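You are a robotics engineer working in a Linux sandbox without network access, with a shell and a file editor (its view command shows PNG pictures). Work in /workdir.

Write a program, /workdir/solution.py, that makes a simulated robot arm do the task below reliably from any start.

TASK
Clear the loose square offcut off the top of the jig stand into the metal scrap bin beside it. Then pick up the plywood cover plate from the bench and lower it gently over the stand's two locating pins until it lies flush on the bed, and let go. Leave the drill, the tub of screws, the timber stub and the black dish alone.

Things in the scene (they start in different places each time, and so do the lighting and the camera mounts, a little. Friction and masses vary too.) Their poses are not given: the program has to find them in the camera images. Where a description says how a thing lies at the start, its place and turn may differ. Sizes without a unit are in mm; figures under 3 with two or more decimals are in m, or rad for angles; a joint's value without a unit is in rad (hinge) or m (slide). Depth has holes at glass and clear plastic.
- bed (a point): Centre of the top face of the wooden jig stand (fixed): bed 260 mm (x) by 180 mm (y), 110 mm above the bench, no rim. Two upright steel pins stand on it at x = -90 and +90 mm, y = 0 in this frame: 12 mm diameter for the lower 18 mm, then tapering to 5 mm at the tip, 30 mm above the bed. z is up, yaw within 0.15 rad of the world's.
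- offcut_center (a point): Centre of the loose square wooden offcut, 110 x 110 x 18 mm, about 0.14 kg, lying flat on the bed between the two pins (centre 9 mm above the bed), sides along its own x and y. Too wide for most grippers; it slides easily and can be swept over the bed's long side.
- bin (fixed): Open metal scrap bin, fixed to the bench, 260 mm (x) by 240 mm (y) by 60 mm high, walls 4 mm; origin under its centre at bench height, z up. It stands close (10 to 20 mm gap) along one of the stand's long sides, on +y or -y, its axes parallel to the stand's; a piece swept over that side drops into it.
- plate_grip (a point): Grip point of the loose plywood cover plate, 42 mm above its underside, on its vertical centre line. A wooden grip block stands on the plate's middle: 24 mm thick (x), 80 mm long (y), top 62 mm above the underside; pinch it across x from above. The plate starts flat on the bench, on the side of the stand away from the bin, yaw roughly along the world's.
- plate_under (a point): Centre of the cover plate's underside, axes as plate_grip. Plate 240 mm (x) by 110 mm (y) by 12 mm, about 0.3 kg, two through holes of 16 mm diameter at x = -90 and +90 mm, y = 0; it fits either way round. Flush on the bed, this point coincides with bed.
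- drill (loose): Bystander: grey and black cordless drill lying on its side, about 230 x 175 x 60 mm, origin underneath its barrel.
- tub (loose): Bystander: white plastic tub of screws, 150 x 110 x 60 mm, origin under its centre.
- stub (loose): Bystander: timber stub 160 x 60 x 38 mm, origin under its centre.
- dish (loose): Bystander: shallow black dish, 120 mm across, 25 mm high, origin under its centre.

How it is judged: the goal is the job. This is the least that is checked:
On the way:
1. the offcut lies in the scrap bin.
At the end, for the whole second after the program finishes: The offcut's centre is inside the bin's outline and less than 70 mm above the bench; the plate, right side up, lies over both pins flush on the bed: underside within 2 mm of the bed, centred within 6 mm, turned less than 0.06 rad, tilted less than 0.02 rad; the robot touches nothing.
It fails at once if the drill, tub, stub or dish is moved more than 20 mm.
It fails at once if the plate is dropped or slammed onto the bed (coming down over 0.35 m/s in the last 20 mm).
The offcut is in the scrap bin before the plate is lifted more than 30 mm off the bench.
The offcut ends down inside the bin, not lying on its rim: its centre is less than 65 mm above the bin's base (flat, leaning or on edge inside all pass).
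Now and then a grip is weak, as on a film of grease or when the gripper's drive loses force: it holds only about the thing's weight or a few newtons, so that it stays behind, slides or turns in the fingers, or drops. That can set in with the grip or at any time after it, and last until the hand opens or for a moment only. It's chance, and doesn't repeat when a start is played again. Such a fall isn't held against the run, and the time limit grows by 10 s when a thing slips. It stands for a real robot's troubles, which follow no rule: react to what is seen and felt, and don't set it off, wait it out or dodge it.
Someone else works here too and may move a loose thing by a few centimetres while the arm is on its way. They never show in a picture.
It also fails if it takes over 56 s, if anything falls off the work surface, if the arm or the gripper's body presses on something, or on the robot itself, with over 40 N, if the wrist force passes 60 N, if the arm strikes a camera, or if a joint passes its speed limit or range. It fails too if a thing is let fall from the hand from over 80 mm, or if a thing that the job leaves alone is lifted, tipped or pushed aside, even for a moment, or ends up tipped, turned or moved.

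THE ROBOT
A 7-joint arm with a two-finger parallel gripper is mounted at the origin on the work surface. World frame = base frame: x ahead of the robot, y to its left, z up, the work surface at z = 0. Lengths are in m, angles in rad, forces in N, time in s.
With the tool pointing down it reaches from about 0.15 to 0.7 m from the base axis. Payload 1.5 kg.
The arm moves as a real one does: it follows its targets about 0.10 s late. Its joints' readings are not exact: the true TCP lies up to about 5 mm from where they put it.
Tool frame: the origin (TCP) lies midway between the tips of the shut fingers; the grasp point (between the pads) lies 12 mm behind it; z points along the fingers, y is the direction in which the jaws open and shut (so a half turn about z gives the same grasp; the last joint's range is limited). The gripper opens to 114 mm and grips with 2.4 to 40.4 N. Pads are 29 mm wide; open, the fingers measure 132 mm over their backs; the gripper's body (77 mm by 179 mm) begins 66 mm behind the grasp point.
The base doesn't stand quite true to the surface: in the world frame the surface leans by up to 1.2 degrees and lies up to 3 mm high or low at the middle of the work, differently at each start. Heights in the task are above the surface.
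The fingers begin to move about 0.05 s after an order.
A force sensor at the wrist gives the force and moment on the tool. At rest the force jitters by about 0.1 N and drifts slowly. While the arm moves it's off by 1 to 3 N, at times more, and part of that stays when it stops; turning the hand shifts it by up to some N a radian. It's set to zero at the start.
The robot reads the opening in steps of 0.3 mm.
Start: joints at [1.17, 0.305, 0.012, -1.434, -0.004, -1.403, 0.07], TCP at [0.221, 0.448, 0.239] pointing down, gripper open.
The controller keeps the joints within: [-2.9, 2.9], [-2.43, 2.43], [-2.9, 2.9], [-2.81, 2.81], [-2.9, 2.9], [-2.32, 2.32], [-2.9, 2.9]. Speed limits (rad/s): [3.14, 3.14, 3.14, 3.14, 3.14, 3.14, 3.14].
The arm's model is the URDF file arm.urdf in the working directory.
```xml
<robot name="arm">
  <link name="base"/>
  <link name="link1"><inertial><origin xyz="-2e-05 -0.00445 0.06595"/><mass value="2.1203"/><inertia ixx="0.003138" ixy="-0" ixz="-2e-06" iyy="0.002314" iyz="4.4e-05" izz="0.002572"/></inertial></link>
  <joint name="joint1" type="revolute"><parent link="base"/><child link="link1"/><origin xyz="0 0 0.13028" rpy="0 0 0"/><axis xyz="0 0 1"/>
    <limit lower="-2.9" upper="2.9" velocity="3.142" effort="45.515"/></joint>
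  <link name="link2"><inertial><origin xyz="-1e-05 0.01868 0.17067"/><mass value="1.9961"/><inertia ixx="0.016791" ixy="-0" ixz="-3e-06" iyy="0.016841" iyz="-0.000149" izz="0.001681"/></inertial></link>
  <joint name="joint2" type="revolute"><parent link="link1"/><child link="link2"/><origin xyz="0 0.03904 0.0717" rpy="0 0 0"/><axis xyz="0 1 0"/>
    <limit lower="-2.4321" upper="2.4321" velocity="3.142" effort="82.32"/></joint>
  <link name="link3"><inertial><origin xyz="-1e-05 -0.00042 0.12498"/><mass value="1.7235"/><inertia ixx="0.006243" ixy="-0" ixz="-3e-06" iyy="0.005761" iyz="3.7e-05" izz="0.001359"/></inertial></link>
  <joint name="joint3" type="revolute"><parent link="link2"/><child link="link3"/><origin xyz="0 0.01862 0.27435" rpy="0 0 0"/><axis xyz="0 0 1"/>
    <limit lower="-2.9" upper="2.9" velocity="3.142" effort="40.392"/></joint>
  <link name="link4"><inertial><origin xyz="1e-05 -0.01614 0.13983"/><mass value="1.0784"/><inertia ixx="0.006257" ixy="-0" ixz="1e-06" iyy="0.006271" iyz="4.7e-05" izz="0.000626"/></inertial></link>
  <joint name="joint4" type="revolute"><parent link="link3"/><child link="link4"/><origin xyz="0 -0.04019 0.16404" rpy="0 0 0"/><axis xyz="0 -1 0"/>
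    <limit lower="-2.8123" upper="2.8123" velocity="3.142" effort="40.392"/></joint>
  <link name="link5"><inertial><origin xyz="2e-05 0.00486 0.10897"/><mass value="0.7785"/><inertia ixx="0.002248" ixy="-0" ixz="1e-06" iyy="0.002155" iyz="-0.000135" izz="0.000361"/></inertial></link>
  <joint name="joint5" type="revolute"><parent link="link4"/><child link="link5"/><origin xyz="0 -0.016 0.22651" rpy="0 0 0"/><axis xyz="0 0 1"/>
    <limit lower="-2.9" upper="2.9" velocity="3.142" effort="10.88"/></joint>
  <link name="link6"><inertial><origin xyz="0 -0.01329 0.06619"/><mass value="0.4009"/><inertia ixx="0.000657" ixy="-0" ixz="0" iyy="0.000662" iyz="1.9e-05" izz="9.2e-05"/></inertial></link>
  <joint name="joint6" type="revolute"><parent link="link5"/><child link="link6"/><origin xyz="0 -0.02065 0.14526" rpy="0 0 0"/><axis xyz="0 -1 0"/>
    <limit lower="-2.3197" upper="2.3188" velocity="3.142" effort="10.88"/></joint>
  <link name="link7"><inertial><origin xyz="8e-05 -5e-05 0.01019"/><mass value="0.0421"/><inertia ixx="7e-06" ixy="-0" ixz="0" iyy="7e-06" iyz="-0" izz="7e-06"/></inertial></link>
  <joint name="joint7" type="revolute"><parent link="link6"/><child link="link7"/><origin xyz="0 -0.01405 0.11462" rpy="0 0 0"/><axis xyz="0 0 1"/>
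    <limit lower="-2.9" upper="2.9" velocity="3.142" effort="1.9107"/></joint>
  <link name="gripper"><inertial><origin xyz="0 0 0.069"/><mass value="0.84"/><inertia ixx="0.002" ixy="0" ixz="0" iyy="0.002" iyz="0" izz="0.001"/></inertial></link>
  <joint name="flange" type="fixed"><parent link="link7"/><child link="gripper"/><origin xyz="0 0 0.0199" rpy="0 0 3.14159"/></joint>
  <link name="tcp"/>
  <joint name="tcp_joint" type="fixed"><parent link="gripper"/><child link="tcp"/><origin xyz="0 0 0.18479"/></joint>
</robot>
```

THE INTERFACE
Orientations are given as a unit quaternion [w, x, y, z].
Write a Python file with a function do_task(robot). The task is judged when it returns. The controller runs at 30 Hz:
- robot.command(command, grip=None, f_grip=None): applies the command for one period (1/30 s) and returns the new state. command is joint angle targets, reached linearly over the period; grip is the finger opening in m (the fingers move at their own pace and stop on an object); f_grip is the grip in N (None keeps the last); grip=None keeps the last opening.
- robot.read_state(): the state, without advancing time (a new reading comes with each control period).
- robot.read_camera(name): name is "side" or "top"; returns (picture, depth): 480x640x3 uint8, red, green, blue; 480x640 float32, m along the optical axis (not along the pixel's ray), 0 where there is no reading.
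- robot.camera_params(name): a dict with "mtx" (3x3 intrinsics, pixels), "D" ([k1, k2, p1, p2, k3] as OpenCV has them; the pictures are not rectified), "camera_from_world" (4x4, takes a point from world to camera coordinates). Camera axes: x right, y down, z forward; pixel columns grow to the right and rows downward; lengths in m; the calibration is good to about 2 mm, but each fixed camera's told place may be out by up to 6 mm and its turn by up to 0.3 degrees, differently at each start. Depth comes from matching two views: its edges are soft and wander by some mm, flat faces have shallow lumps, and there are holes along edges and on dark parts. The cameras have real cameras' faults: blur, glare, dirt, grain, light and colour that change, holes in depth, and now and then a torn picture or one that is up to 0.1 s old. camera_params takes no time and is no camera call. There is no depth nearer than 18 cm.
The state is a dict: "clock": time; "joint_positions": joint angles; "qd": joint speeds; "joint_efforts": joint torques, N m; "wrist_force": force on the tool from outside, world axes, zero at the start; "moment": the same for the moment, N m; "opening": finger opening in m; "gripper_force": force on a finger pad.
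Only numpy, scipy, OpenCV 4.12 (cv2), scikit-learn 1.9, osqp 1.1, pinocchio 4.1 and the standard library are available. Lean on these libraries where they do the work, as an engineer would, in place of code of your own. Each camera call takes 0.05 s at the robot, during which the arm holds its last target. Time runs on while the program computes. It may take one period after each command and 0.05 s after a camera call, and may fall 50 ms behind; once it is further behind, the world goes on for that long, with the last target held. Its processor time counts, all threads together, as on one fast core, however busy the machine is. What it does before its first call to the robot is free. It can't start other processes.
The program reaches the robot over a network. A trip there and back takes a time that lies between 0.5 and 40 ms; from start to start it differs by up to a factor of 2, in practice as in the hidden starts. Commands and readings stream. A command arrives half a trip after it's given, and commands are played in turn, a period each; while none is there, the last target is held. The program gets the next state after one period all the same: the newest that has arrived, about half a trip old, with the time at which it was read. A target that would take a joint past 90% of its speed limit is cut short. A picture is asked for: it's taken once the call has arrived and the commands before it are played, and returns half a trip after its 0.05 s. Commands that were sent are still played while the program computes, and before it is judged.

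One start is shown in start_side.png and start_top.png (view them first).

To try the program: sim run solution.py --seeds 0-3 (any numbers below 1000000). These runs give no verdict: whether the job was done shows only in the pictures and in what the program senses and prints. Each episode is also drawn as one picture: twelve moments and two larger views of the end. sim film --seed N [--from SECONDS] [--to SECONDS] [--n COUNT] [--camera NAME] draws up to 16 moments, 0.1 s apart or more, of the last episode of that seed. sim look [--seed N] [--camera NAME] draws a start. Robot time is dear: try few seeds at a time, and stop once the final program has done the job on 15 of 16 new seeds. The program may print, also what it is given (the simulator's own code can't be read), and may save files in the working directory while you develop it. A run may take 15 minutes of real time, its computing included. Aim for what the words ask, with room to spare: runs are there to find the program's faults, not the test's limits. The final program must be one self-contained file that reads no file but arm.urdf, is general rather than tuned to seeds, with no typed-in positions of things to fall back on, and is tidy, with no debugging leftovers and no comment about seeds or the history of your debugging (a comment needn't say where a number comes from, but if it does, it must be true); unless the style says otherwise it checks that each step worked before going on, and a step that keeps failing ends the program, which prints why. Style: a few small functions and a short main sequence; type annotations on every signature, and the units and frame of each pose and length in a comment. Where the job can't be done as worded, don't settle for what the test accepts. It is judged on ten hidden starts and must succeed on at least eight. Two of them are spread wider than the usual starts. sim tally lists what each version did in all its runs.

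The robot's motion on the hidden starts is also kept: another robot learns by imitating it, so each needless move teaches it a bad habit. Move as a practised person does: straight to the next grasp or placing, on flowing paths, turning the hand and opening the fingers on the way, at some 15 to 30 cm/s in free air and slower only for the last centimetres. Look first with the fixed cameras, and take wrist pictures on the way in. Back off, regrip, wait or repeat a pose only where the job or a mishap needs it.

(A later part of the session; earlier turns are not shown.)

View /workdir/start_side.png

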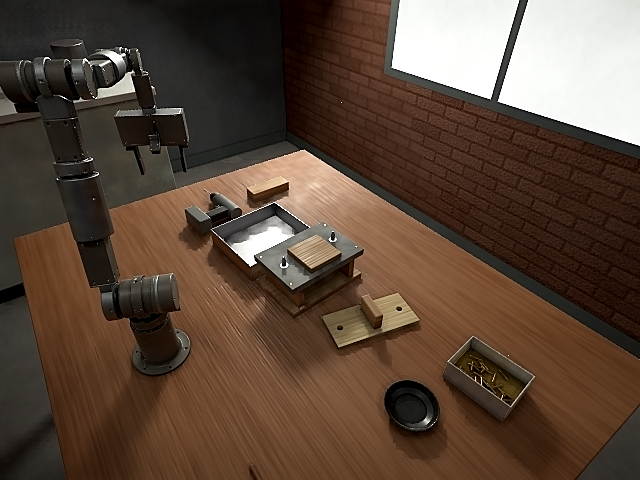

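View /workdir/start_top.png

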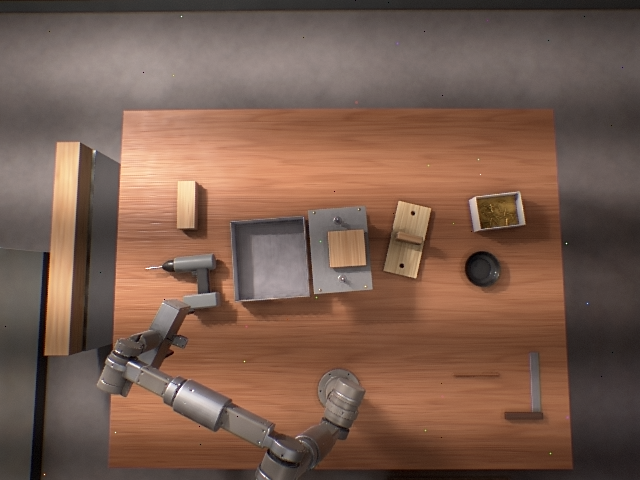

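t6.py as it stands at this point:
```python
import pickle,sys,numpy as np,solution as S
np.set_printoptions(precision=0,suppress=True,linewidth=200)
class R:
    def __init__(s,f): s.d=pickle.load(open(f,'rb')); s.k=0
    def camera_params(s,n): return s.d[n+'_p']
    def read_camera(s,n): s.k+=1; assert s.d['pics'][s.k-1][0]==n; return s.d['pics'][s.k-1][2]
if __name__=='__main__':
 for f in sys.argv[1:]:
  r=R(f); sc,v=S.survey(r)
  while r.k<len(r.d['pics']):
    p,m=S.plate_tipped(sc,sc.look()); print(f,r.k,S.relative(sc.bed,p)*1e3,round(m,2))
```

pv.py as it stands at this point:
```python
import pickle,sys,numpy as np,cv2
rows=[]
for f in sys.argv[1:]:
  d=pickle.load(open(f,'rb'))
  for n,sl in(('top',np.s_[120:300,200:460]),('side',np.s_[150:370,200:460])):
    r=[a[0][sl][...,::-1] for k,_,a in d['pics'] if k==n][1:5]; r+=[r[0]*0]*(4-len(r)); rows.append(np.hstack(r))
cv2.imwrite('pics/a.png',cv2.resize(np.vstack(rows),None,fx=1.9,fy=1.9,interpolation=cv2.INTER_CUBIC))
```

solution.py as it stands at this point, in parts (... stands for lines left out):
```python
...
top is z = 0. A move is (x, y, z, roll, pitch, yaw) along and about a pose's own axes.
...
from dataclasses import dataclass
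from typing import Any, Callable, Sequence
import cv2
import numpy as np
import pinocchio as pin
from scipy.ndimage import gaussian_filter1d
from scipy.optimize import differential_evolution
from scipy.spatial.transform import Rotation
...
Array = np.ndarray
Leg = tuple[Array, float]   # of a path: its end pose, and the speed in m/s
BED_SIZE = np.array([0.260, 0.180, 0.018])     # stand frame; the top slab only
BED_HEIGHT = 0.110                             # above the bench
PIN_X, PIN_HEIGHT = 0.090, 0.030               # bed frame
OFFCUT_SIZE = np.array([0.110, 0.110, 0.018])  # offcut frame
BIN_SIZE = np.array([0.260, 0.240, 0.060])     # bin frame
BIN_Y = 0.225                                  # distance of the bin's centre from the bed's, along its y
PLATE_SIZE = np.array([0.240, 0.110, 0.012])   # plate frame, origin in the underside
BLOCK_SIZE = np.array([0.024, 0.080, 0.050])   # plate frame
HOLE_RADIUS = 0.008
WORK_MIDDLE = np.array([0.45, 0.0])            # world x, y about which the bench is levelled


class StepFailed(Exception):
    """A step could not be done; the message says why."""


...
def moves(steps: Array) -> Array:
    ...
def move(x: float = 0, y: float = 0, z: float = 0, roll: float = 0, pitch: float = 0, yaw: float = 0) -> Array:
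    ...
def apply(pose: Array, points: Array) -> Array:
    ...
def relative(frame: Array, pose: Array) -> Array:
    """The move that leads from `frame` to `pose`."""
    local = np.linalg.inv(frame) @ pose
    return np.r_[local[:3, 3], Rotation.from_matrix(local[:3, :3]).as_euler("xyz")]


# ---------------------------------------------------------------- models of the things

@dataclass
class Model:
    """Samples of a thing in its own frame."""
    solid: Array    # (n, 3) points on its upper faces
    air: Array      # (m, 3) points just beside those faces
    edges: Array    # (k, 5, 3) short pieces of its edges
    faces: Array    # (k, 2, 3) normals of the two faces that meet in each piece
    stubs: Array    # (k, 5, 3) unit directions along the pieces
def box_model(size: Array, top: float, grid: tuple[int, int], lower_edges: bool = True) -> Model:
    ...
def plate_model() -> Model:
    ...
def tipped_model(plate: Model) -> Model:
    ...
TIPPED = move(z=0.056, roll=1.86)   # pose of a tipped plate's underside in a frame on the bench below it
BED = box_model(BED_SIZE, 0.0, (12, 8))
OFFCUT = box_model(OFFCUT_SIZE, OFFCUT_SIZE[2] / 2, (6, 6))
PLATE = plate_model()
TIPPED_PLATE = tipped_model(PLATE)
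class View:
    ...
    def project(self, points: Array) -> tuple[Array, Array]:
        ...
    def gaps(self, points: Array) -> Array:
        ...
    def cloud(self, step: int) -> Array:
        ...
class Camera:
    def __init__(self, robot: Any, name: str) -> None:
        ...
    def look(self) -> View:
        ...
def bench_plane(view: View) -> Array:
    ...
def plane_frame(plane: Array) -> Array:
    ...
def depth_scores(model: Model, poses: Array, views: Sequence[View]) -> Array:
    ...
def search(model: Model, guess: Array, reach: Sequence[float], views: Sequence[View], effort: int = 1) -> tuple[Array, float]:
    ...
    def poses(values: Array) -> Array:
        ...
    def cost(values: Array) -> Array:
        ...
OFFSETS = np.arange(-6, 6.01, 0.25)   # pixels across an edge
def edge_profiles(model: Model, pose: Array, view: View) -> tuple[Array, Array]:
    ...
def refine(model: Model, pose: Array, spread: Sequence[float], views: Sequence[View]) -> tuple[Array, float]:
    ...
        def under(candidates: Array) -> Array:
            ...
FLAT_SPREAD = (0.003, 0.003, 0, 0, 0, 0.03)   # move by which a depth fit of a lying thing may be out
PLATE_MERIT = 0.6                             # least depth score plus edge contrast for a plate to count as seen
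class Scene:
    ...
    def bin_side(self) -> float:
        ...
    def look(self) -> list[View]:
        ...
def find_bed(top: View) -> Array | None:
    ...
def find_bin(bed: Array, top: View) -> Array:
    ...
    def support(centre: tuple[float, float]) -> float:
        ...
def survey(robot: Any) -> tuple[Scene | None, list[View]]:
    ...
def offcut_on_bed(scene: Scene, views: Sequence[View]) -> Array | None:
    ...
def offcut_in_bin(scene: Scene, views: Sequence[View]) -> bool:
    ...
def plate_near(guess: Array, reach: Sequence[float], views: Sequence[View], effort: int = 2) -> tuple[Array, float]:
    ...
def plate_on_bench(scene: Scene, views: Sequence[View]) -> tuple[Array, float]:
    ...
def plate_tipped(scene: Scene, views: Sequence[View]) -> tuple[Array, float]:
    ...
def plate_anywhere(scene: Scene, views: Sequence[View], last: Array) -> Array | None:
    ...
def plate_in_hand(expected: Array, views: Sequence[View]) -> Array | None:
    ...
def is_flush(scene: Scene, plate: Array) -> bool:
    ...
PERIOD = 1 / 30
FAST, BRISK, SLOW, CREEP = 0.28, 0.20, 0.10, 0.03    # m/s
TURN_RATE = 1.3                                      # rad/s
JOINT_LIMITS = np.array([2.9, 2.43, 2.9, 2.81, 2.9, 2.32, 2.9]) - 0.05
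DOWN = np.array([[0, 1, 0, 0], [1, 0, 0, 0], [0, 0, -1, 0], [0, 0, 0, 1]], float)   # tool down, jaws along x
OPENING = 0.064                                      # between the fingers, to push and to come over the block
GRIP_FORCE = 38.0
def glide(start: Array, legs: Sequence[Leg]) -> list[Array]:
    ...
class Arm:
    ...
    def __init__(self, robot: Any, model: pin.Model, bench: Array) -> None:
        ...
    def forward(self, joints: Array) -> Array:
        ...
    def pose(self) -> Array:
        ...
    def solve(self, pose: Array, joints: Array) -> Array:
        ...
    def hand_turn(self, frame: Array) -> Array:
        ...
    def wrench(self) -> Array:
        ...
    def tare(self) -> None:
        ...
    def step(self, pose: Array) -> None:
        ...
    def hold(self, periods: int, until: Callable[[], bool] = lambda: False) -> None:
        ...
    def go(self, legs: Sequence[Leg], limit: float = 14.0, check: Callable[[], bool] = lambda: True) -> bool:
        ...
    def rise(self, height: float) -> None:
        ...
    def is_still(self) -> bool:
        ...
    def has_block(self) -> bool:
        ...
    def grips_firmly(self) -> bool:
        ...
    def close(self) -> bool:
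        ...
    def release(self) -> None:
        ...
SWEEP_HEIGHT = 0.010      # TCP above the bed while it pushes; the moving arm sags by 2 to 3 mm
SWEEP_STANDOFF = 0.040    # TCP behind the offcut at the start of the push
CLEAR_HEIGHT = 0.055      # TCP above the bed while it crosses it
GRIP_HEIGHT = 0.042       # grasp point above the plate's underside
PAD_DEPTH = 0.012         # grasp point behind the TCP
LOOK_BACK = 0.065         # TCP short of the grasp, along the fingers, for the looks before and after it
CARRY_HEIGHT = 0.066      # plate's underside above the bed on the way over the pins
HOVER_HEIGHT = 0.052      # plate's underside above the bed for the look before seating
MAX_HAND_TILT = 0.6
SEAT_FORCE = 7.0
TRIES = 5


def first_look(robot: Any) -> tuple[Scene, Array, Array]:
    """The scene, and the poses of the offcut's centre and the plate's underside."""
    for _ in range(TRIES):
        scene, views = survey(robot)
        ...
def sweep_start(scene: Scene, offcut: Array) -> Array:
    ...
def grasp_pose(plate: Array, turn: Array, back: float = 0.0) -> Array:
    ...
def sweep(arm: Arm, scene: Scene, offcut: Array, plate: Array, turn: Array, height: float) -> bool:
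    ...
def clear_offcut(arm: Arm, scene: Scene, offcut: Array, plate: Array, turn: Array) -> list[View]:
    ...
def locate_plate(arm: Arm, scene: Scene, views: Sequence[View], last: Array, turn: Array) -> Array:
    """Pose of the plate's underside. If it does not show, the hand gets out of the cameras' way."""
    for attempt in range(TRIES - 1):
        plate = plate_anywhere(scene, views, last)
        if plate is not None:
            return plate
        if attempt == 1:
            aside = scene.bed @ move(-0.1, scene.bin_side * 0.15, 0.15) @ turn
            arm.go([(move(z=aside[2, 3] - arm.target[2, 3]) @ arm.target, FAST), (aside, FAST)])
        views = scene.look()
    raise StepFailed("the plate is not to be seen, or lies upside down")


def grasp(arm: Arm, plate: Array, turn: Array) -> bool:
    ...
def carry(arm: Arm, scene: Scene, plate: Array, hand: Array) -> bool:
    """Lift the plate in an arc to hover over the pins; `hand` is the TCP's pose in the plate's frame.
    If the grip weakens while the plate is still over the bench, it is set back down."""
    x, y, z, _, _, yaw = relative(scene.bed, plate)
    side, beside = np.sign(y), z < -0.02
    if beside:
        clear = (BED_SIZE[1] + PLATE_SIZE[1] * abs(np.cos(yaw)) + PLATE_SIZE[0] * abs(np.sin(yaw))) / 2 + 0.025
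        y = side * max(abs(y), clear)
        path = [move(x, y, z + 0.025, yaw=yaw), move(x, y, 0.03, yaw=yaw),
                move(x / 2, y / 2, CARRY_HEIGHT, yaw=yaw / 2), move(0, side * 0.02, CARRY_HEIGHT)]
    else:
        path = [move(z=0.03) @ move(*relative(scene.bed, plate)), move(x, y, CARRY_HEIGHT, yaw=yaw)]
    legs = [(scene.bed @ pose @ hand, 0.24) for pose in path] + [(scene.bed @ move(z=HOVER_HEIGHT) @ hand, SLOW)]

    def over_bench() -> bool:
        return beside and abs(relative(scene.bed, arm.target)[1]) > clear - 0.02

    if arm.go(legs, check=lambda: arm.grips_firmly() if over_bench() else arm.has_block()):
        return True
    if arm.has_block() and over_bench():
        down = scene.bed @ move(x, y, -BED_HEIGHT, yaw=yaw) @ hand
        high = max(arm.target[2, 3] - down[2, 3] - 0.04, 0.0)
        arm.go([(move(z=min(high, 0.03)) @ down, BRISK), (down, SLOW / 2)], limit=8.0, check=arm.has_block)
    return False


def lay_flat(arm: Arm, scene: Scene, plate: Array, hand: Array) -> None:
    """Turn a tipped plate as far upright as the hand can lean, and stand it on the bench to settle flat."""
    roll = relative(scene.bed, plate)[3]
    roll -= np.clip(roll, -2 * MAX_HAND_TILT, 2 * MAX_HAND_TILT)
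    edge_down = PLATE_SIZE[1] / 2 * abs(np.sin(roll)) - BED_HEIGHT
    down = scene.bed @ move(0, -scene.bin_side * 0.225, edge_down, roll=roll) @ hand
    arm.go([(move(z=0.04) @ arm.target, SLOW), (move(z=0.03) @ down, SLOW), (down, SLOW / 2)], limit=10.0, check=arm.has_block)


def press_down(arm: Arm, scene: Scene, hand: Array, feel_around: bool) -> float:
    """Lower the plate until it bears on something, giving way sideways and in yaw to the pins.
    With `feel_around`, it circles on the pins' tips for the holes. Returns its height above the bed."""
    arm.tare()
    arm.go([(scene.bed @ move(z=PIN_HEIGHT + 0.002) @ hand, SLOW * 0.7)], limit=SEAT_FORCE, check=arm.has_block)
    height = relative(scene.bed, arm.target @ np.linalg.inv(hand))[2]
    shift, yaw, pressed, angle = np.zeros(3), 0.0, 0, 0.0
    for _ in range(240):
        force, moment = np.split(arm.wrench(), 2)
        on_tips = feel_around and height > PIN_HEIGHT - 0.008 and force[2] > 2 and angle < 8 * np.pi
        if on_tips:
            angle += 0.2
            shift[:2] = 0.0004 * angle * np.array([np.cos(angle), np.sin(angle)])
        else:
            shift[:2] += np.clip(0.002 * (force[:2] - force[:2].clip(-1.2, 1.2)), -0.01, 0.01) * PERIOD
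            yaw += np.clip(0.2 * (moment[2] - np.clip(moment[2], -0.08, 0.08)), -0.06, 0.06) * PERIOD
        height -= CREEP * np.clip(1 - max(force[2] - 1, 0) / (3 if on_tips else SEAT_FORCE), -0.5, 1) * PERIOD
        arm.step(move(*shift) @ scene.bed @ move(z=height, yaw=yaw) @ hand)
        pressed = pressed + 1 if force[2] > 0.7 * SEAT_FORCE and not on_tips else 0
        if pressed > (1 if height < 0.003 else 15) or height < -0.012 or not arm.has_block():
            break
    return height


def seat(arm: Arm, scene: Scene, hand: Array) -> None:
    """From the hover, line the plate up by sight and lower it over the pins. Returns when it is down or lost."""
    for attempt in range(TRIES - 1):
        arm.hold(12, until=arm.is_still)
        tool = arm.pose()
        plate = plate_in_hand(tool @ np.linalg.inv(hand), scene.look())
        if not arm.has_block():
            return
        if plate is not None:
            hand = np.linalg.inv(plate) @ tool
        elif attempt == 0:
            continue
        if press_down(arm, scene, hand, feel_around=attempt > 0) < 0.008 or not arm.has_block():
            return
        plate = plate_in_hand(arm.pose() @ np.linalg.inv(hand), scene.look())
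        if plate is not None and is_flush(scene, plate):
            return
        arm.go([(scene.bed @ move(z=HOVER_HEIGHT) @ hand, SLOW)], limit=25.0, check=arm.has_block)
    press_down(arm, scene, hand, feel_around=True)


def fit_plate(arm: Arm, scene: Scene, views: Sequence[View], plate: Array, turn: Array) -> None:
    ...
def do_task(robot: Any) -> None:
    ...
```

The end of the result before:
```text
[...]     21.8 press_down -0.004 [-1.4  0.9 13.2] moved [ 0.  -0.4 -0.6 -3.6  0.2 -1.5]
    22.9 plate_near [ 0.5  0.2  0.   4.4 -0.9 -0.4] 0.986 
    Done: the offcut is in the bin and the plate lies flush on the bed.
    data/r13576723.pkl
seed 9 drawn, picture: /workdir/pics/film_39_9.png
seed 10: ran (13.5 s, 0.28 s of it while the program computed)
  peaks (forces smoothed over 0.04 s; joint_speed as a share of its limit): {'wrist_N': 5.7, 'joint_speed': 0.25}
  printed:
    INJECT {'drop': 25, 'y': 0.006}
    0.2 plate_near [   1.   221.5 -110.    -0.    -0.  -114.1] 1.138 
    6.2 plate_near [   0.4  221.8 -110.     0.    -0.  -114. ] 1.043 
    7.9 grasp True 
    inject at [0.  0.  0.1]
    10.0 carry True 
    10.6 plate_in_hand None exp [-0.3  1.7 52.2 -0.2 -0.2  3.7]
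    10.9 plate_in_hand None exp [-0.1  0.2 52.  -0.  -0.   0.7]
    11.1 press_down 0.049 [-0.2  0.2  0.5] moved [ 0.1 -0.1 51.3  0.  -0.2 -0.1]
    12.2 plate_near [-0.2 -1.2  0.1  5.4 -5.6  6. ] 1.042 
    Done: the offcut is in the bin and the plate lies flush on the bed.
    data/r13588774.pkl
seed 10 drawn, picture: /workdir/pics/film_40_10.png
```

```bash
cd /workdir; rm inject.py mode.json; python - <<'E'
s=open('solution.py').read()
a=s.index("    if arm.has_block() and over_bench():");b=s.index("def lay_flat")
s=s[:a]+'''    if not arm.has_block():
        return False
    if over_bench():
        down = scene.bed @ move(x, y, -BED_HEIGHT, yaw=yaw) @ hand
        last_stretch = np.clip(arm.target[2, 3] - down[2, 3], 0.0, 0.03)
        arm.go([(move(z=last_stretch) @ down, BRISK), (down, SLOW / 2)], check=arm.has_block)
        return False
    arm.rise(0.03)
    arm.go([(scene.bed @ move(z=CARRY_HEIGHT + 0.02) @ hand, SLOW)], check=arm.has_block)
    return arm.has_block()


'''+s[b:]
s=s.replace("    If the grip weakens while the plate is still over the bench, it is set back down.\"\"\"","    After a bump or a weak grip it is set back down if still over the bench, else taken on higher up.\"\"\"")
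s=s.replace("(1 if height < 0.003 else 15)","(1 if height < 0.001 else 15)").replace("attempt > 0) < 0.008","attempt > 0) < 0.003")
s=s.replace('''    for attempt in range(TRIES - 1):
        plate = plate_anywhere''','''    for attempt in range(4):
        plate = plate_anywhere''').replace('''    for attempt in range(TRIES - 1):
        arm.hold''','''    for attempt in range(3):
        arm.hold''')
open('solution.py','w').write(s)
E
cat > t7.py <<'E'
import numpy as np,pinocchio as pin,solution as S,itertools
m=pin.buildModelFromUrdf('arm.urdf')
S.offcut_on_bed=lambda *a:None
class F:
    def __init__(s): s.q=np.array([1.17,.305,.012,-1.434,-.004,-1.403,.07]);s.v=0;s.e=0;s.arm=None;s.q7=0
    def read_state(s): return dict(joint_positions=s.q,wrist_force=np.zeros(3),moment=np.zeros(3),opening=.024,gripper_force=38,qd=np.zeros(7))
    def command(s,q,**k):
        s.v=max(s.v,abs(q-s.q).max()*30);s.q=q;s.q7=max(s.q7,abs(q[6]));s.e=max(s.e,np.linalg.norm((s.arm.forward(q)-s.arm.target)[:3,3]));return s.read_state()
for x,y,side,py in itertools.product((.38,.62,.67),(-.18,.18),(1,-1),(-.6,.6)):
    r=F();bed=S.move(x,y,.11);sc=S.Scene([],np.eye(4),bed,bed@S.move(0,side*.225,-.11));r.arm=a=S.Arm(r,m,np.eye(4))
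    p=bed@S.move(.02,-side*.235,-.11,yaw=py);t=a.hand_turn(p@S.move(z=.11))
    S.sweep(a,sc,bed,p,t,.01);S.grasp(a,p,t);S.carry(a,sc,p,np.linalg.inv(p)@a.target)
    print(x,y,side,py,'r %.2f flip %d v %.2f err %.1f q7 %.2f'%(np.hypot(*p[:2,3]),t[0,1]<0,r.v,r.e*1e3,r.q7))
E
python t7.py
```

```text
0.38 -0.18 1 -0.6 r 0.58 flip 0 v 1.11 err 0.0 q7 2.16
0.38 -0.18 1 0.6 r 0.58 flip 1 v 1.18 err 0.0 q7 1.42
0.38 -0.18 -1 -0.6 r 0.40 flip 0 v 1.35 err 0.0 q7 2.12
0.38 -0.18 -1 0.6 r 0.40 flip 0 v 1.08 err 0.0 q7 2.12
0.38 0.18 1 -0.6 r 0.40 flip 0 v 1.06 err 0.0 q7 1.30
0.38 0.18 1 0.6 r 0.40 flip 0 v 1.34 err 0.0 q7 2.24
0.38 0.18 -1 -0.6 r 0.58 flip 0 v 1.12 err 0.0 q7 1.25
0.38 0.18 -1 0.6 r 0.58 flip 0 v 1.11 err 0.0 q7 1.30
0.62 -0.18 1 -0.6 r 0.76 flip 0 v 1.31 err 0.0 q7 1.94
0.62 -0.18 1 0.6 r 0.76 flip 0 v 1.29 err 0.0 q7 2.70
0.62 -0.18 -1 -0.6 r 0.64 flip 0 v 1.10 err 0.0 q7 1.92
0.62 -0.18 -1 0.6 r 0.64 flip 0 v 0.83 err 0.0 q7 2.03
0.62 0.18 1 -0.6 r 0.64 flip 0 v 0.83 err 0.0 q7 1.39
0.62 0.18 1 0.6 r 0.64 flip 0 v 1.10 err 0.0 q7 2.20
0.62 0.18 -1 -0.6 r 0.76 flip 0 v 1.31 err 0.0 q7 1.37
0.62 0.18 -1 0.6 r 0.76 flip 0 v 1.29 err 0.0 q7 1.55
0.67 -0.18 1 -0.6 r 0.81 flip 0 v 2.40 err 28.8 q7 2.06
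0.67 -0.18 1 0.6 r 0.81 flip 0 v 2.40 err 29.1 q7 2.66
0.67 -0.18 -1 -0.6 r 0.69 flip 0 v 1.09 err 0.0 q7 1.89
0.67 -0.18 -1 0.6 r 0.69 flip 0 v 0.81 err 0.0 q7 2.04
0.67 0.18 1 -0.6 r 0.69 flip 0 v 0.81 err 0.0 q7 1.40
0.67 0.18 1 0.6 r 0.69 flip 0 v 1.09 err 0.0 q7 2.20
0.67 0.18 -1 -0.6 r 0.81 flip 0 v 2.40 err 28.2 q7 1.39
0.67 0.18 -1 0.6 r 0.81 flip 0 v 2.40 err 28.4 q7 1.58
```

```bash
cd /workdir; sed -n '225,400p' solution.py; wc -l solution.py; python -m pyflakes solution.py 2>&1 | head; awk 'length>125{print FNR": "length}' solution.py
```

```text
    eye = apply(np.linalg.inv(pose), view.pose[:3, 3]) - model.edges[:, 2]
    facing = np.einsum("kfi,ki->kf", model.faces, eye / np.linalg.norm(eye, axis=1, keepdims=True))
    hidden = (view.gaps(apply(pose, model.edges)) < -0.025).any(axis=1)
    seen = (facing.max(axis=1) > 0.15) & ~hidden
    if not seen.any():
        return np.zeros((0, len(OFFSETS))), np.zeros((0, 6))
    edges = model.edges[seen]
    pixels = view.project(apply(pose, edges))[0]
    along = view.project(apply(pose, edges + 1e-3 * model.stubs[seen]))[0] - pixels
    across = along[..., ::-1] * (1, -1) / np.linalg.norm(along, axis=-1, keepdims=True)
    grid = (pixels[:, :, None] + across[:, :, None] * OFFSETS[:, None]).reshape(-1, len(OFFSETS), 2).astype(np.float32)
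    colours = cv2.remap(view.picture, grid, None, cv2.INTER_CUBIC).reshape(len(edges), 5, -1, 3).mean(axis=1)
    contrast = np.linalg.norm(gaussian_filter1d(colours, 2.0, axis=1, order=1), axis=2) * 4
    contrast /= contrast.max(axis=1, keepdims=True) + 8
    shifts = [((view.project(apply(pose @ nudge, edges))[0] - pixels) * across).sum(axis=2).mean(axis=1) * 1e4
              for nudge in moves(np.eye(6) * 1e-4)]
    return contrast, np.array(shifts).T


def refine(model: Model, pose: Array, spread: Sequence[float], views: Sequence[View]) -> tuple[Array, float]:
    """Lay the model's edges on those in the pictures. `spread` is the move by which the pose may be
    out (one sigma). Returns the pose and the mean contrast under the edges."""
    spread = np.array(spread) + 1e-6
    for tries in (400, 1):
        contrast, shifts = (np.vstack(part) for part in zip(*(edge_profiles(model, pose, view) for view in views)))
        if len(contrast) < 8:
            return pose, 0.0
        steps = np.random.default_rng(0).normal(0, spread, (tries, 6))
        steps[0] = 0
        rows = np.arange(len(contrast))

        def under(candidates: Array) -> Array:
            index = np.rint((candidates @ shifts.T - OFFSETS[0]) * 4).astype(int).clip(0, len(OFFSETS) - 1)
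            return contrast[rows, index].mean(axis=1)

        steps = steps[np.argsort(-under(steps))[:5]]
        for width in (1.0, 1.0, 0.8, 0.8, 0.6, 0.6, 0.6, 0.6):
            now = steps @ shifts.T
            weights = contrast ** 3 * np.exp(-0.5 * ((OFFSETS - now[..., None]) / width) ** 2)
            mass = weights.sum(axis=2) + 1e-9
            found = weights @ OFFSETS / mass
            trust = mass / (mass + 0.5)
            normal = np.einsum("nk,ki,kj->nij", trust, shifts, shifts) + np.diag(0.1 / spread ** 2)
            steps = np.linalg.solve(normal, ((trust * found) @ shifts)[..., None])[..., 0]
        scores = under(steps)
        pose = pose @ move(*steps[scores.argmax()])
    return pose, float(scores.max())


# ---------------------------------------------------------------- finding the things

FLAT_SPREAD = (0.003, 0.003, 0, 0, 0, 0.03)   # move by which a depth fit of a lying thing may be out
PLATE_MERIT = 0.6                             # least depth score plus edge contrast for a plate to count as seen


@dataclass
class Scene:
    cameras: list[Camera]   # top, side
    bench: Array            # world pose of the bench frame
    bed: Array              # pose of the bed's centre
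    bin: Array              # pose of the bin's base

    @property
    def bin_side(self) -> float:
        """+1 or -1: the sign of the bin's y in the bed frame."""
        return np.sign(relative(self.bed, self.bin)[1])

    def look(self) -> list[View]:
        return [camera.look() for camera in self.cameras]


def find_bed(top: View) -> Array | None:
    """Pose of the bed: the largest patch at its height."""
    points = top.cloud(2)
    high = (np.abs(points - (*WORK_MIDDLE, BED_HEIGHT)) < (0.45, 0.5, 0.04)).all(axis=2).astype(np.uint8)
    count, labels, stats, _ = cv2.connectedComponentsWithStats(cv2.morphologyEx(high, cv2.MORPH_OPEN, np.ones((3, 3))))
    if count < 2:
        return None
    patch = points[labels == 1 + stats[1:, cv2.CC_STAT_AREA].argmax()]
    centre, _, degrees = cv2.minAreaRect(patch[:, :2].astype(np.float32))
    guess = move(*centre, BED_HEIGHT, yaw=np.radians((degrees + 45) % 90 - 45))
    bed, contrast = refine(BED, guess, FLAT_SPREAD, [top])
    return bed if contrast > 0.4 else None


def find_bin(bed: Array, top: View) -> Array:
    """Pose of the bin's base: the place along either long side of the stand where most wall shows on its outline."""
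    points = apply(np.linalg.inv(bed), top.cloud(2).reshape(-1, 3))
    walls = points[(np.abs(points[:, 2] + BED_HEIGHT - 0.045) < 0.022) & (np.abs(points[:, 1]) > BED_SIZE[1] / 2 + 0.03), :2]

    def support(centre: tuple[float, float]) -> float:
        outside = (np.abs(walls - centre) - BIN_SIZE[:2] / 2).max(axis=1)
        return np.exp(-(outside / 0.008) ** 2).sum() - (outside < -0.03).sum()

    centre = max(((x, y) for x in np.arange(-0.08, 0.081, 0.005) for y in (BIN_Y, -BIN_Y)), key=support)
    return bed @ move(*centre, -BED_HEIGHT)


def survey(robot: Any) -> tuple[Scene | None, list[View]]:
    """Find the bench and the stand, and correct both cameras' poses so that they agree on them."""
    cameras = [Camera(robot, name) for name in ("top", "side")]
    views = top, side = [camera.look() for camera in cameras]
    planes = [bench_plane(view) for view in views]
    for view, plane in zip(views, planes):
        view.pose = np.linalg.inv(plane_frame(plane)) @ view.pose
    bed = find_bed(top)
    if bed is None:
        return None, views
    from_side = search(BED, bed, (0.025, 0.025, 0, 0, 0, 0), [side])[0]
    from_side = refine(BED, from_side, (0.003, 0.003, 0, 0, 0, 0.005), [side])[0]
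    agreed = bed @ move(*relative(bed, from_side) / 2)
    for camera, view, seen in zip(cameras, views, (bed, from_side)):
        camera.pose = view.pose = agreed @ np.linalg.inv(seen) @ view.pose
    # The bench's height is known better beforehand than the cameras' own, so they get little say in it.
    bench = plane_frame(np.mean(planes, axis=0) * (1, 1, 0.35))
    return Scene(cameras, bench, agreed, find_bin(agreed, top)), views


def offcut_on_bed(scene: Scene, views: Sequence[View]) -> Array | None:
    """Pose of the offcut's centre, if it lies on the bed."""
    pose, score = search(OFFCUT, scene.bed @ move(z=OFFCUT_SIZE[2] / 2), (0.06, 0.10, 0, 0, 0, np.pi / 4), views, 2)
    return refine(OFFCUT, pose, FLAT_SPREAD, views)[0] if score > 0.05 else None


def offcut_in_bin(scene: Scene, views: Sequence[View]) -> bool:
    """Whether a piece shows inside the bin, reaching down below the rim."""
    points = apply(np.linalg.inv(scene.bin), np.vstack([view.cloud(2).reshape(-1, 3) for view in views]))
    inside = (np.abs(points[:, :2]) < BIN_SIZE[:2] / 2 - 0.022).all(axis=1)
    heights = points[inside & (points[:, 2] > 0.014) & (points[:, 2] < 0.13), 2]
    return len(heights) > 100 and np.percentile(heights, 25) < BIN_SIZE[2]


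def plate_near(guess: Array, reach: Sequence[float], views: Sequence[View], effort: int = 2) -> tuple[Array, float]:
    """Pose of the plate's underside within the move +-reach of the guess, and a merit that is over
    PLATE_MERIT if depth and picture bear it out."""
    pose, score = search(PLATE, guess, reach, views, effort)
    spread = np.where(reach, (0.003, 0.003, 0.002, 0.03, 0.015, 0.03), 0)
    pose, contrast = refine(PLATE, pose, spread, views)
    return pose, min(score, 0.3) + contrast


def plate_on_bench(scene: Scene, views: Sequence[View]) -> tuple[Array, float]:
    """Pose and merit of the plate lying flat on the stand's free side."""
    guess = scene.bed @ move(0, -scene.bin_side * 0.26, -BED_HEIGHT)
    return plate_near(guess, (0.16, 0.12, 0, 0, 0, 1.0), views, 6)


def plate_tipped(scene: Scene, views: Sequence[View]) -> tuple[Array, float]:
    """Pose and merit of the plate as it lands when it falls off the stand: on its side, block outward."""
    flip = move(yaw=0 if scene.bin_side > 0 else np.pi)
    guess = scene.bed @ move(0, -scene.bin_side * 0.19, -BED_HEIGHT) @ flip
    pose, score = search(TIPPED_PLATE, guess, (0.08, 0.09, 0, 0, 0, 0.5), views, 8)
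    pose, contrast = refine(TIPPED_PLATE, pose, FLAT_SPREAD, views)
    return pose @ TIPPED @ flip, min(score, 0.3) + contrast


def plate_anywhere(scene: Scene, views: Sequence[View], last: Array) -> Array | None:
    """Pose of the plate's underside: near where it was last, or wherever it may have fallen."""
    if is_flush(scene, last):
        pose, merit = plate_near(last, (0.01, 0.01, 0.02, 0.1, 0.15, 0.05), views)
    else:
        lying = move(*last[:2, 3], yaw=relative(np.eye(4), last)[5])
        pose, merit = plate_near(lying, (0.05, 0.05, 0, 0, 0, 0.35), views, 3)
    if merit > PLATE_MERIT + 0.15:
        return pose
    fits = [(pose, merit), plate_on_bench(scene, views), plate_tipped(scene, views),
            plate_near(scene.bed @ move(z=0.02), (0.05, 0.09, 0.025, 0.55, 0.2, 0.4), views, 10),
            plate_near(scene.bed @ move(0, -scene.bin_side * 0.15, -0.075, roll=scene.bin_side * 0.6),
                       (0.08, 0.05, 0.035, 0.6, 0.2, 0.4), views, 10)]
    pose, merit = max(fits, key=lambda fit: fit[1])
    return pose if merit > PLATE_MERIT else None


def plate_in_hand(expected: Array, views: Sequence[View]) -> Array | None:
    """Pose of the held plate's underside. Unless it has slipped, its height and tilt are known
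    better from the arm than from the pictures, and are kept as expected."""
759 solution.py
199: 126
216: 127
441: 126
471: 127
680: 127
```

```bash
cd /workdir; python - <<'E'
s=open('solution.py').read()
s=s.replace("    stubs: Array    # (k, 5, 3)","    tangents: Array  # (k, 5, 3)").replace("stubs","tangents")
for n in("solid","edges","faces"): s=s.replace(f"    {n}: Array    #",f"    {n}: Array     #")
s=s.replace("    air: Array      #","    air: Array       #")
a=s.index("def refine(");b=s.index("# ---------------------------------------------------------------- finding")
s=s[:a]+'''def contrast_under(contrast: Array, offsets: Array) -> Array:
    """Mean contrast (n,) under the pieces of edge, for n sets of their offsets (n, k) in pixels."""
    index = np.rint((offsets - OFFSETS[0]) / (OFFSETS[1] - OFFSETS[0])).astype(int).clip(0, len(OFFSETS) - 1)
    return contrast[np.arange(len(contrast)), index].mean(axis=1)


def snap(steps: Array, contrast: Array, shifts: Array, spread: Array) -> Array:
    """Improve moves (n, 6) by weighted least squares, drawing each piece to the contrast nearest to it."""
    for width in (1.0, 1.0, 0.8, 0.8, 0.6, 0.6, 0.6, 0.6):   # pixels
        weights = contrast ** 3 * np.exp(-0.5 * ((OFFSETS - (steps @ shifts.T)[..., None]) / width) ** 2)
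        mass = weights.sum(axis=2) + 1e-9
        found, trust = weights @ OFFSETS / mass, mass / (mass + 0.5)
        normal = np.einsum("nk,ki,kj->nij", trust, shifts, shifts) + np.diag(0.1 / spread ** 2)
        steps = np.linalg.solve(normal, ((trust * found) @ shifts)[..., None])[..., 0]
    return steps


def refine(model: Model, pose: Array, spread: Sequence[float], views: Sequence[View]) -> tuple[Array, float]:
    """Lay the model's edges on those in the pictures. `spread` is the move by which the pose may be
    out (one sigma). Returns the pose and the mean contrast under the edges."""
    spread = np.array(spread) + 1e-6
    for starts in (400, 1):
        contrast, shifts = (np.vstack(part) for part in zip(*(edge_profiles(model, pose, view) for view in views)))
        if len(contrast) < 8:
            return pose, 0.0
        steps = np.random.default_rng(0).normal(0, spread, (starts, 6))
        steps[0] = 0
        steps = snap(steps[np.argsort(-contrast_under(contrast, steps @ shifts.T))[:5]], contrast, shifts, spread)
        scores = contrast_under(contrast, steps @ shifts.T)
        pose = pose @ move(*steps[scores.argmax()])
    return pose, float(scores.max())


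'''+s[b:]
s=s.replace('''    fits = [(pose, merit), plate_on_bench(scene, views), plate_tipped(scene, views),
            plate_near(scene.bed @ move(z=0.02), (0.05, 0.09, 0.025, 0.55, 0.2, 0.4), views, 10),
            plate_near(scene.bed @ move(0, -scene.bin_side * 0.15, -0.075, roll=scene.bin_side * 0.6),
                       (0.08, 0.05, 0.035, 0.6, 0.2, 0.4), views, 10)]
''','''    on_stand = scene.bed @ move(z=0.02)
    leaning = scene.bed @ move(0, -scene.bin_side * 0.15, -0.075, roll=scene.bin_side * 0.6)
    fits = [(pose, merit), plate_on_bench(scene, views), plate_tipped(scene, views),
            plate_near(on_stand, (0.05, 0.09, 0.025, 0.55, 0.2, 0.4), views, 10),
            plate_near(leaning, (0.08, 0.05, 0.035, 0.6, 0.2, 0.4), views, 10)]
''')
s=s.replace("HOLE_RADIUS = 0.008\n","HOLE_RADIUS = 0.008                            # of the plate's holes, at x = +-PIN_X\n")
s=s.replace("MAX_HAND_TILT = 0.6\nSEAT_FORCE = 7.0\n","MAX_HAND_TILT = 0.6       # from the vertical, about the jaws' axis\nSEAT_FORCE = 7.0          # upward force at which the plate's descent comes to rest\n")
open('solution.py','w').write(s)
E
python t6.py data/r13449335.pkl | sed -n 3,4p; sim run solution.py --seeds 100-115 | grep -v -E 'printed|drawn'
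```

```text
data/r13449335.pkl 8 [   4. -175.  -54. 1860.    0.   42.] 0.87
data/r13449335.pkl 10 [   4. -175.  -54. 1860.    0.   41.] 0.86
seed 100: ran (15.32 s, 0.08 s of it while the program computed)
  peaks (forces smoothed over 0.04 s; joint_speed as a share of its limit): {'wrist_N': 7.95, 'joint_speed': 0.33}
    Done: the offcut is in the bin and the plate lies flush on the bed.
seed 101: ran (14.98 s, 0.07 s of it while the program computed)
  peaks (forces smoothed over 0.04 s; joint_speed as a share of its limit): {'wrist_N': 8.64, 'joint_speed': 0.28}
    Done: the offcut is in the bin and the plate lies flush on the bed.
seed 102: ran (14.57 s, 0.07 s of it while the program computed)
  peaks (forces smoothed over 0.04 s; joint_speed as a share of its limit): {'wrist_N': 9.97, 'joint_speed': 0.3}
    Done: the offcut is in the bin and the plate lies flush on the bed.
seed 103: ran (18.7 s, 0.07 s of it while the program computed)
  peaks (forces smoothed over 0.04 s; joint_speed as a share of its limit): {'wrist_N': 7.73, 'joint_speed': 0.28}
    The plate is not seated; taking hold of it again.
    Done: the offcut is in the bin and the plate lies flush on the bed.
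seed 104: ran (15.47 s, 0.07 s of it while the program computed)
  peaks (forces smoothed over 0.04 s; joint_speed as a share of its limit): {'wrist_N': 10.11, 'joint_speed': 0.39}
    Done: the offcut is in the bin and the plate lies flush on the bed.
seed 105: ran (14.6 s, 0.07 s of it while the program computed)
  peaks (forces smoothed over 0.04 s; joint_speed as a share of its limit): {'wrist_N': 5.3, 'joint_speed': 0.29}
    Done: the offcut is in the bin and the plate lies flush on the bed.
seed 106: ran (15.11 s, 0.07 s of it while the program computed)
  peaks (forces smoothed over 0.04 s; joint_speed as a share of its limit): {'wrist_N': 8.57, 'joint_speed': 0.35}
    Done: the offcut is in the bin and the plate lies flush on the bed.
seed 107: ran (14.58 s, 0.07 s of it while the program computed)
  peaks (forces smoothed over 0.04 s; joint_speed as a share of its limit): {'wrist_N': 10.16, 'joint_speed': 0.29}
    Done: the offcut is in the bin and the plate lies flush on the bed.
seed 108: ran (14.75 s, 0.07 s of it while the program computed)
  peaks (forces smoothed over 0.04 s; joint_speed as a share of its limit): {'wrist_N': 7.62, 'joint_speed': 0.26}
    Done: the offcut is in the bin and the plate lies flush on the bed.
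seed 109: ran (15.45 s, 0.07 s of it while the program computed)
  peaks (forces smoothed over 0.04 s; joint_speed as a share of its limit): {'wrist_N': 6.63, 'joint_speed': 0.25}
    Done: the offcut is in the bin and the plate lies flush on the bed.
seed 110: ran (15.17 s, 0.07 s of it while the program computed)
  peaks (forces smoothed over 0.04 s; joint_speed as a share of its limit): {'wrist_N': 10.87, 'joint_speed': 0.34}
    Done: the offcut is in the bin and the plate lies flush on the bed.
seed 111: ran (15.25 s, 0.07 s of it while the program computed)
  peaks (forces smoothed over 0.04 s; joint_speed as a share of its limit): {'wrist_N': 9.77, 'joint_speed': 0.3}
    Done: the offcut is in the bin and the plate lies flush on the bed.
seed 112: ran (15.02 s, 0.07 s of it while the program computed)
  peaks (forces smoothed over 0.04 s; joint_speed as a share of its limit): {'wrist_N': 7.71, 'joint_speed': 0.32}
    Done: the offcut is in the bin and the plate lies flush on the bed.
seed 113: ran (14.74 s, 0.08 s of it while the program computed)
  peaks (forces smoothed over 0.04 s; joint_speed as a share of its limit): {'wrist_N': 6.27, 'joint_speed': 0.28}
    Done: the offcut is in the bin and the plate lies flush on the bed.
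seed 114: ran (15.82 s, 0.08 s of it while the program computed)
  peaks (forces smoothed over 0.04 s; joint_speed as a share of its limit): {'wrist_N': 11.34, 'joint_speed': 0.33}
    Done: the offcut is in the bin and the plate lies flush on the bed.
seed 115: ran (14.5 s, 0.06 s of it while the program computed)
  peaks (forces smoothed over 0.04 s; joint_speed as a share of its limit): {'wrist_N': 10.06, 'joint_speed': 0.3}
    Done: the offcut is in the bin and the plate lies flush on the bed.
16 run
```

```bash
cd /workdir; python - <<'E'
import cv2,glob,numpy as np
t=[]
for s in range(100,116):
    im=cv2.imread(glob.glob(f'pics/film_*_{s}.png')[0])[675+140:675+360,600+170:600+470]
    im=cv2.resize(im,None,fx=1.6,fy=1.6,interpolation=cv2.INTER_CUBIC);cv2.putText(im,str(s),(5,20),0,.7,(0,255,255),2);t.append(im)
cv2.imwrite('pics/a.png',np.vstack([np.hstack(t[i*4:i*4+4]) for i in range(4)]))
E
sim film --seed 103 --from 7 --to 13 --n 16; cp $(ls -t pics/*.png | head -1) pics/b.png; sim tally
```

View /workdir/pics/a.png

View /workdir/pics/b.png

```text
picture: /workdir/pics/part_0_103.png
version 1, cap.py: 12 runs, on seeds 0-11; peak wrist force 1 N, highest fall 0 mm, largest shift of a thing to be left alone 0 mm
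version 2, dev.py: 3 runs, on seeds 0,4; peak wrist force 8 N, highest fall 32 mm, largest shift of a thing to be left alone 0 mm
version 3, dev.py: 25 runs, on seeds 1-14; peak wrist force 14 N, highest fall 51 mm, largest shift of a thing to be left alone 0 mm
version 4, solution.py as it stands: 16 runs, on seeds 100-115; peak wrist force 11 N, highest fall 36 mm, largest shift of a thing to be left alone 0 mm
```

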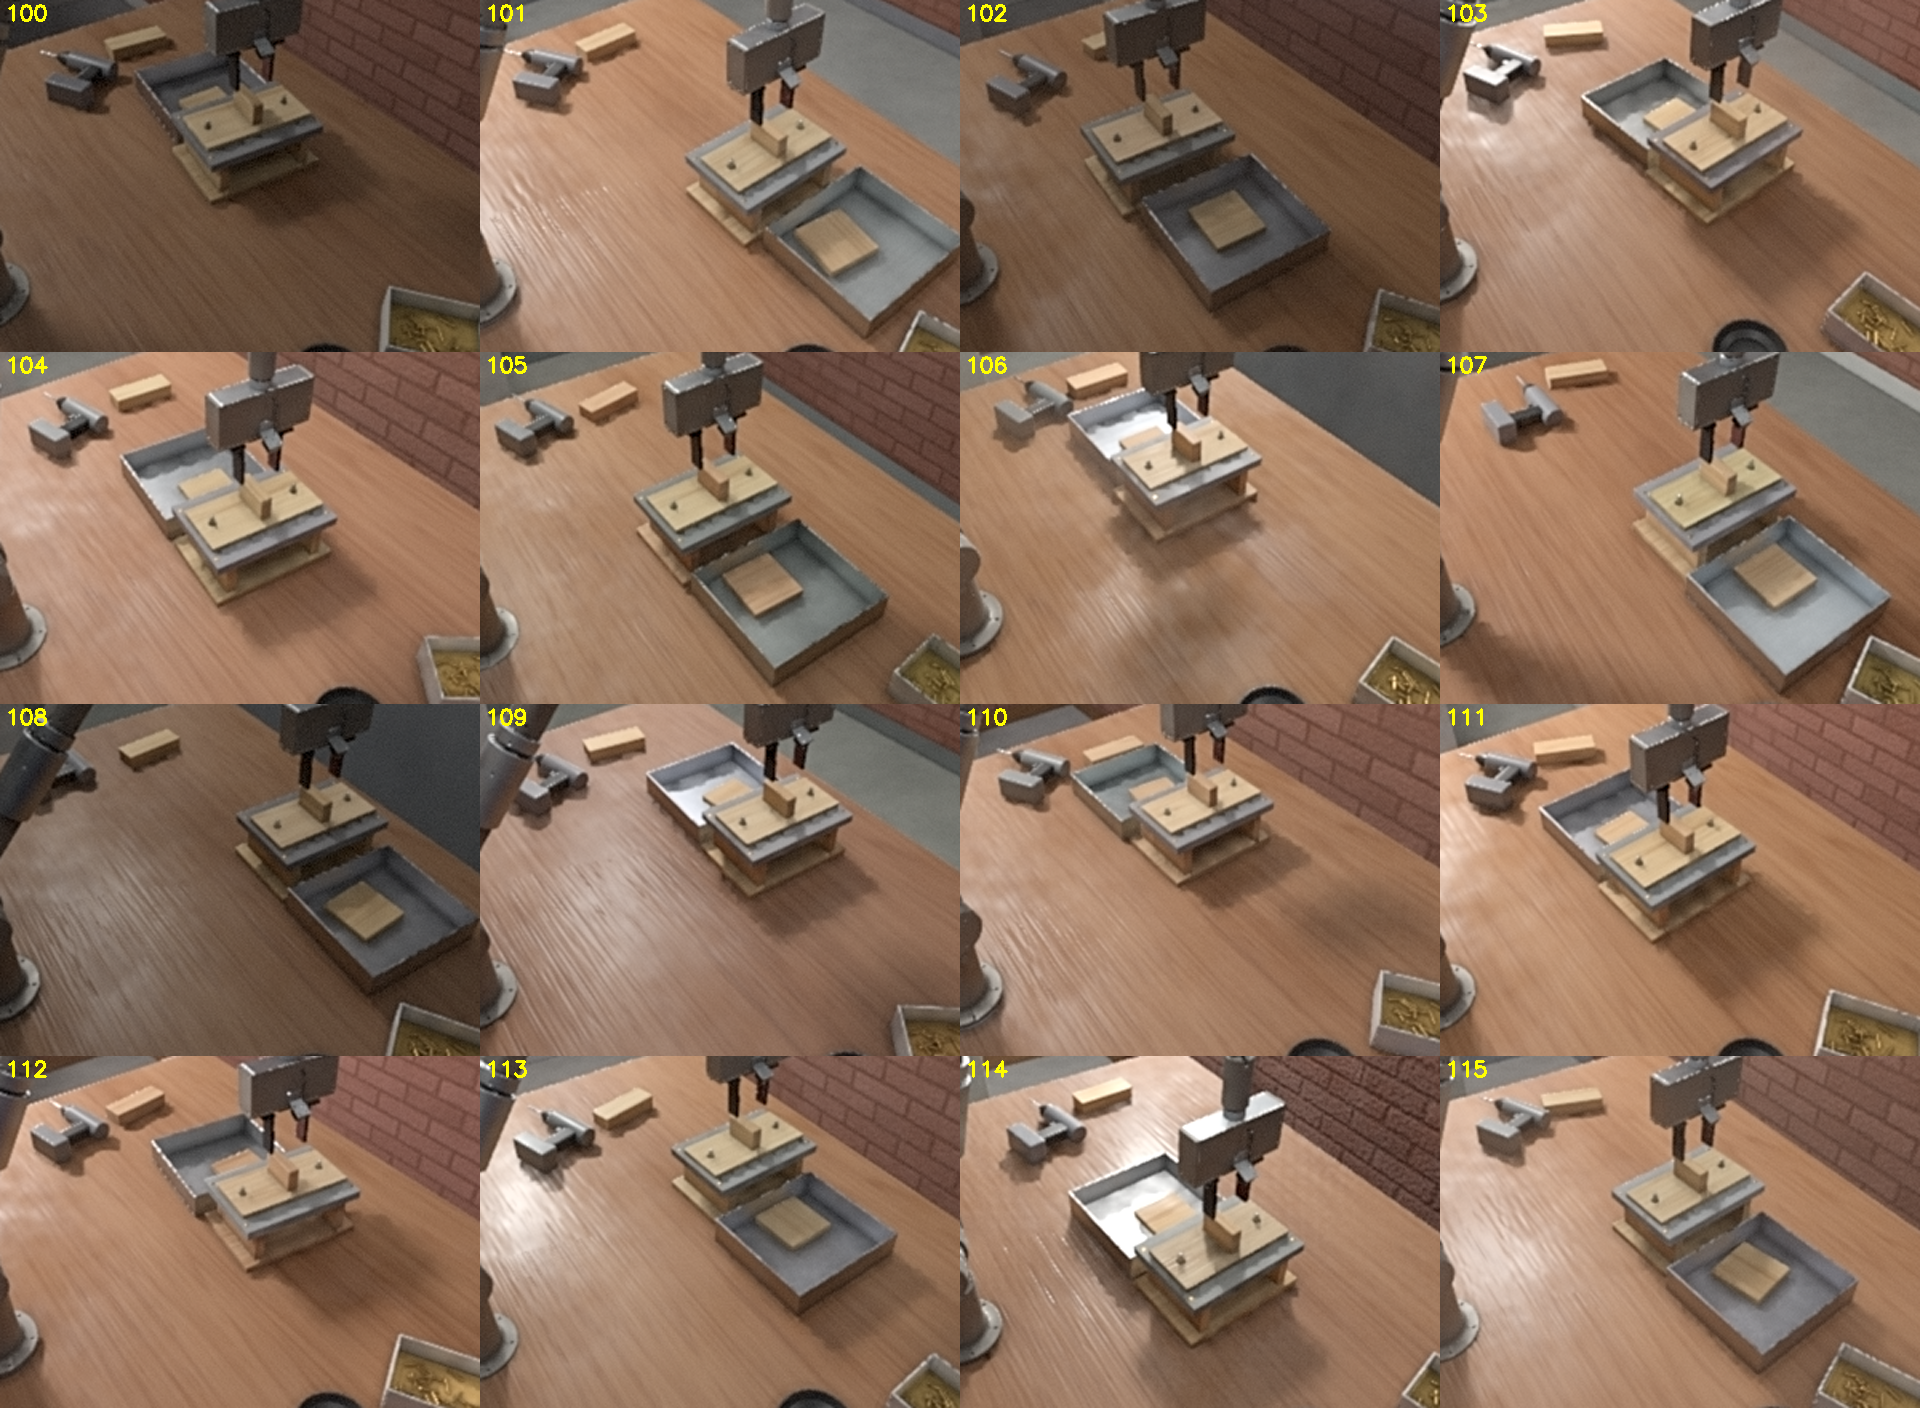

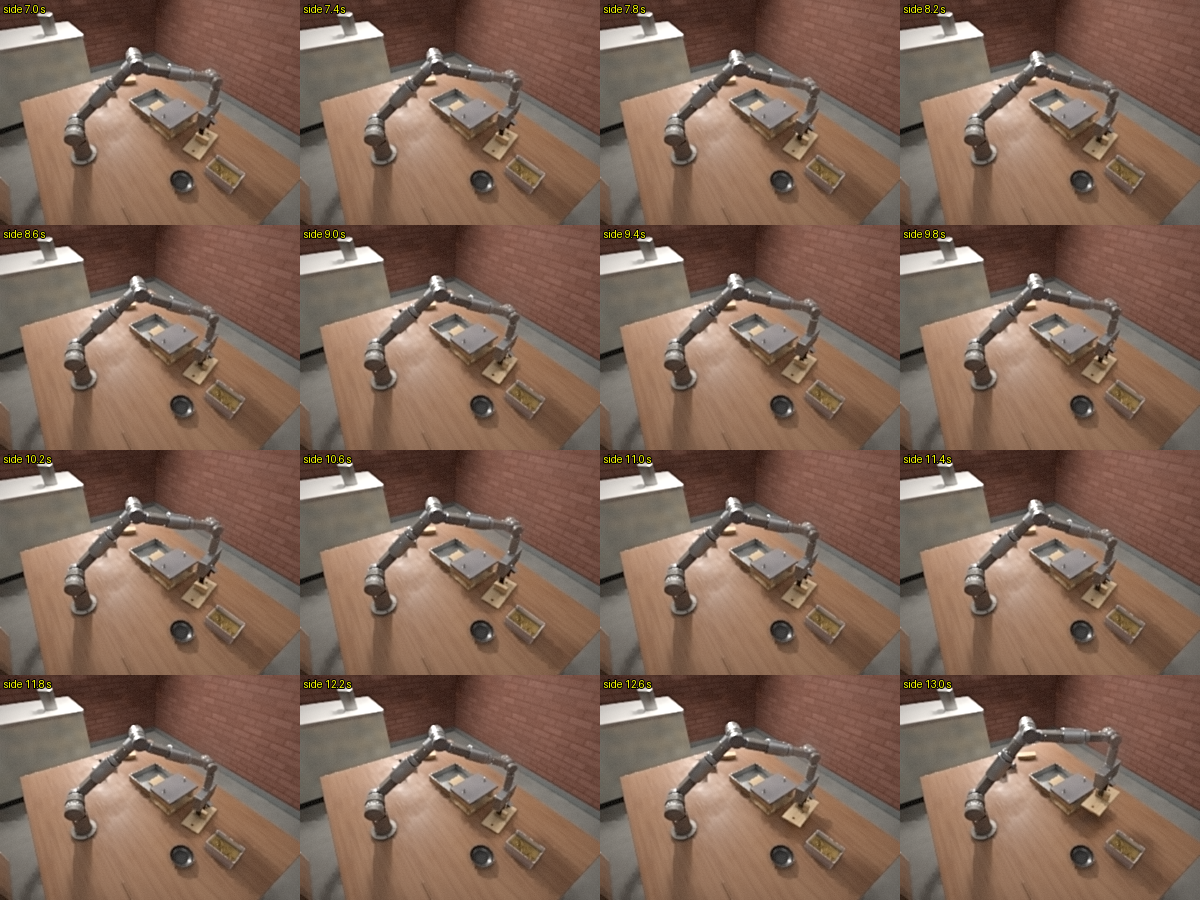

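```bash
cd /workdir; mkdir -p scratch; mv cap.py dev.py lib.py pv.py t[0-9]*.py tr.py v.py data scratch/; rm -rf __pycache__; ls; grep -n -i -E 'seed|debug|log\(' solution.py; sim tally | tail -1
```

```text
arm.urdf
pics
scratch
solution.py
start_side.png
start_top.png
version 4, solution.py as it stands: 16 runs, on seeds 100-115; peak wrist force 11 N, highest fall 36 mm, largest shift of a thing to be left alone 0 mm
```

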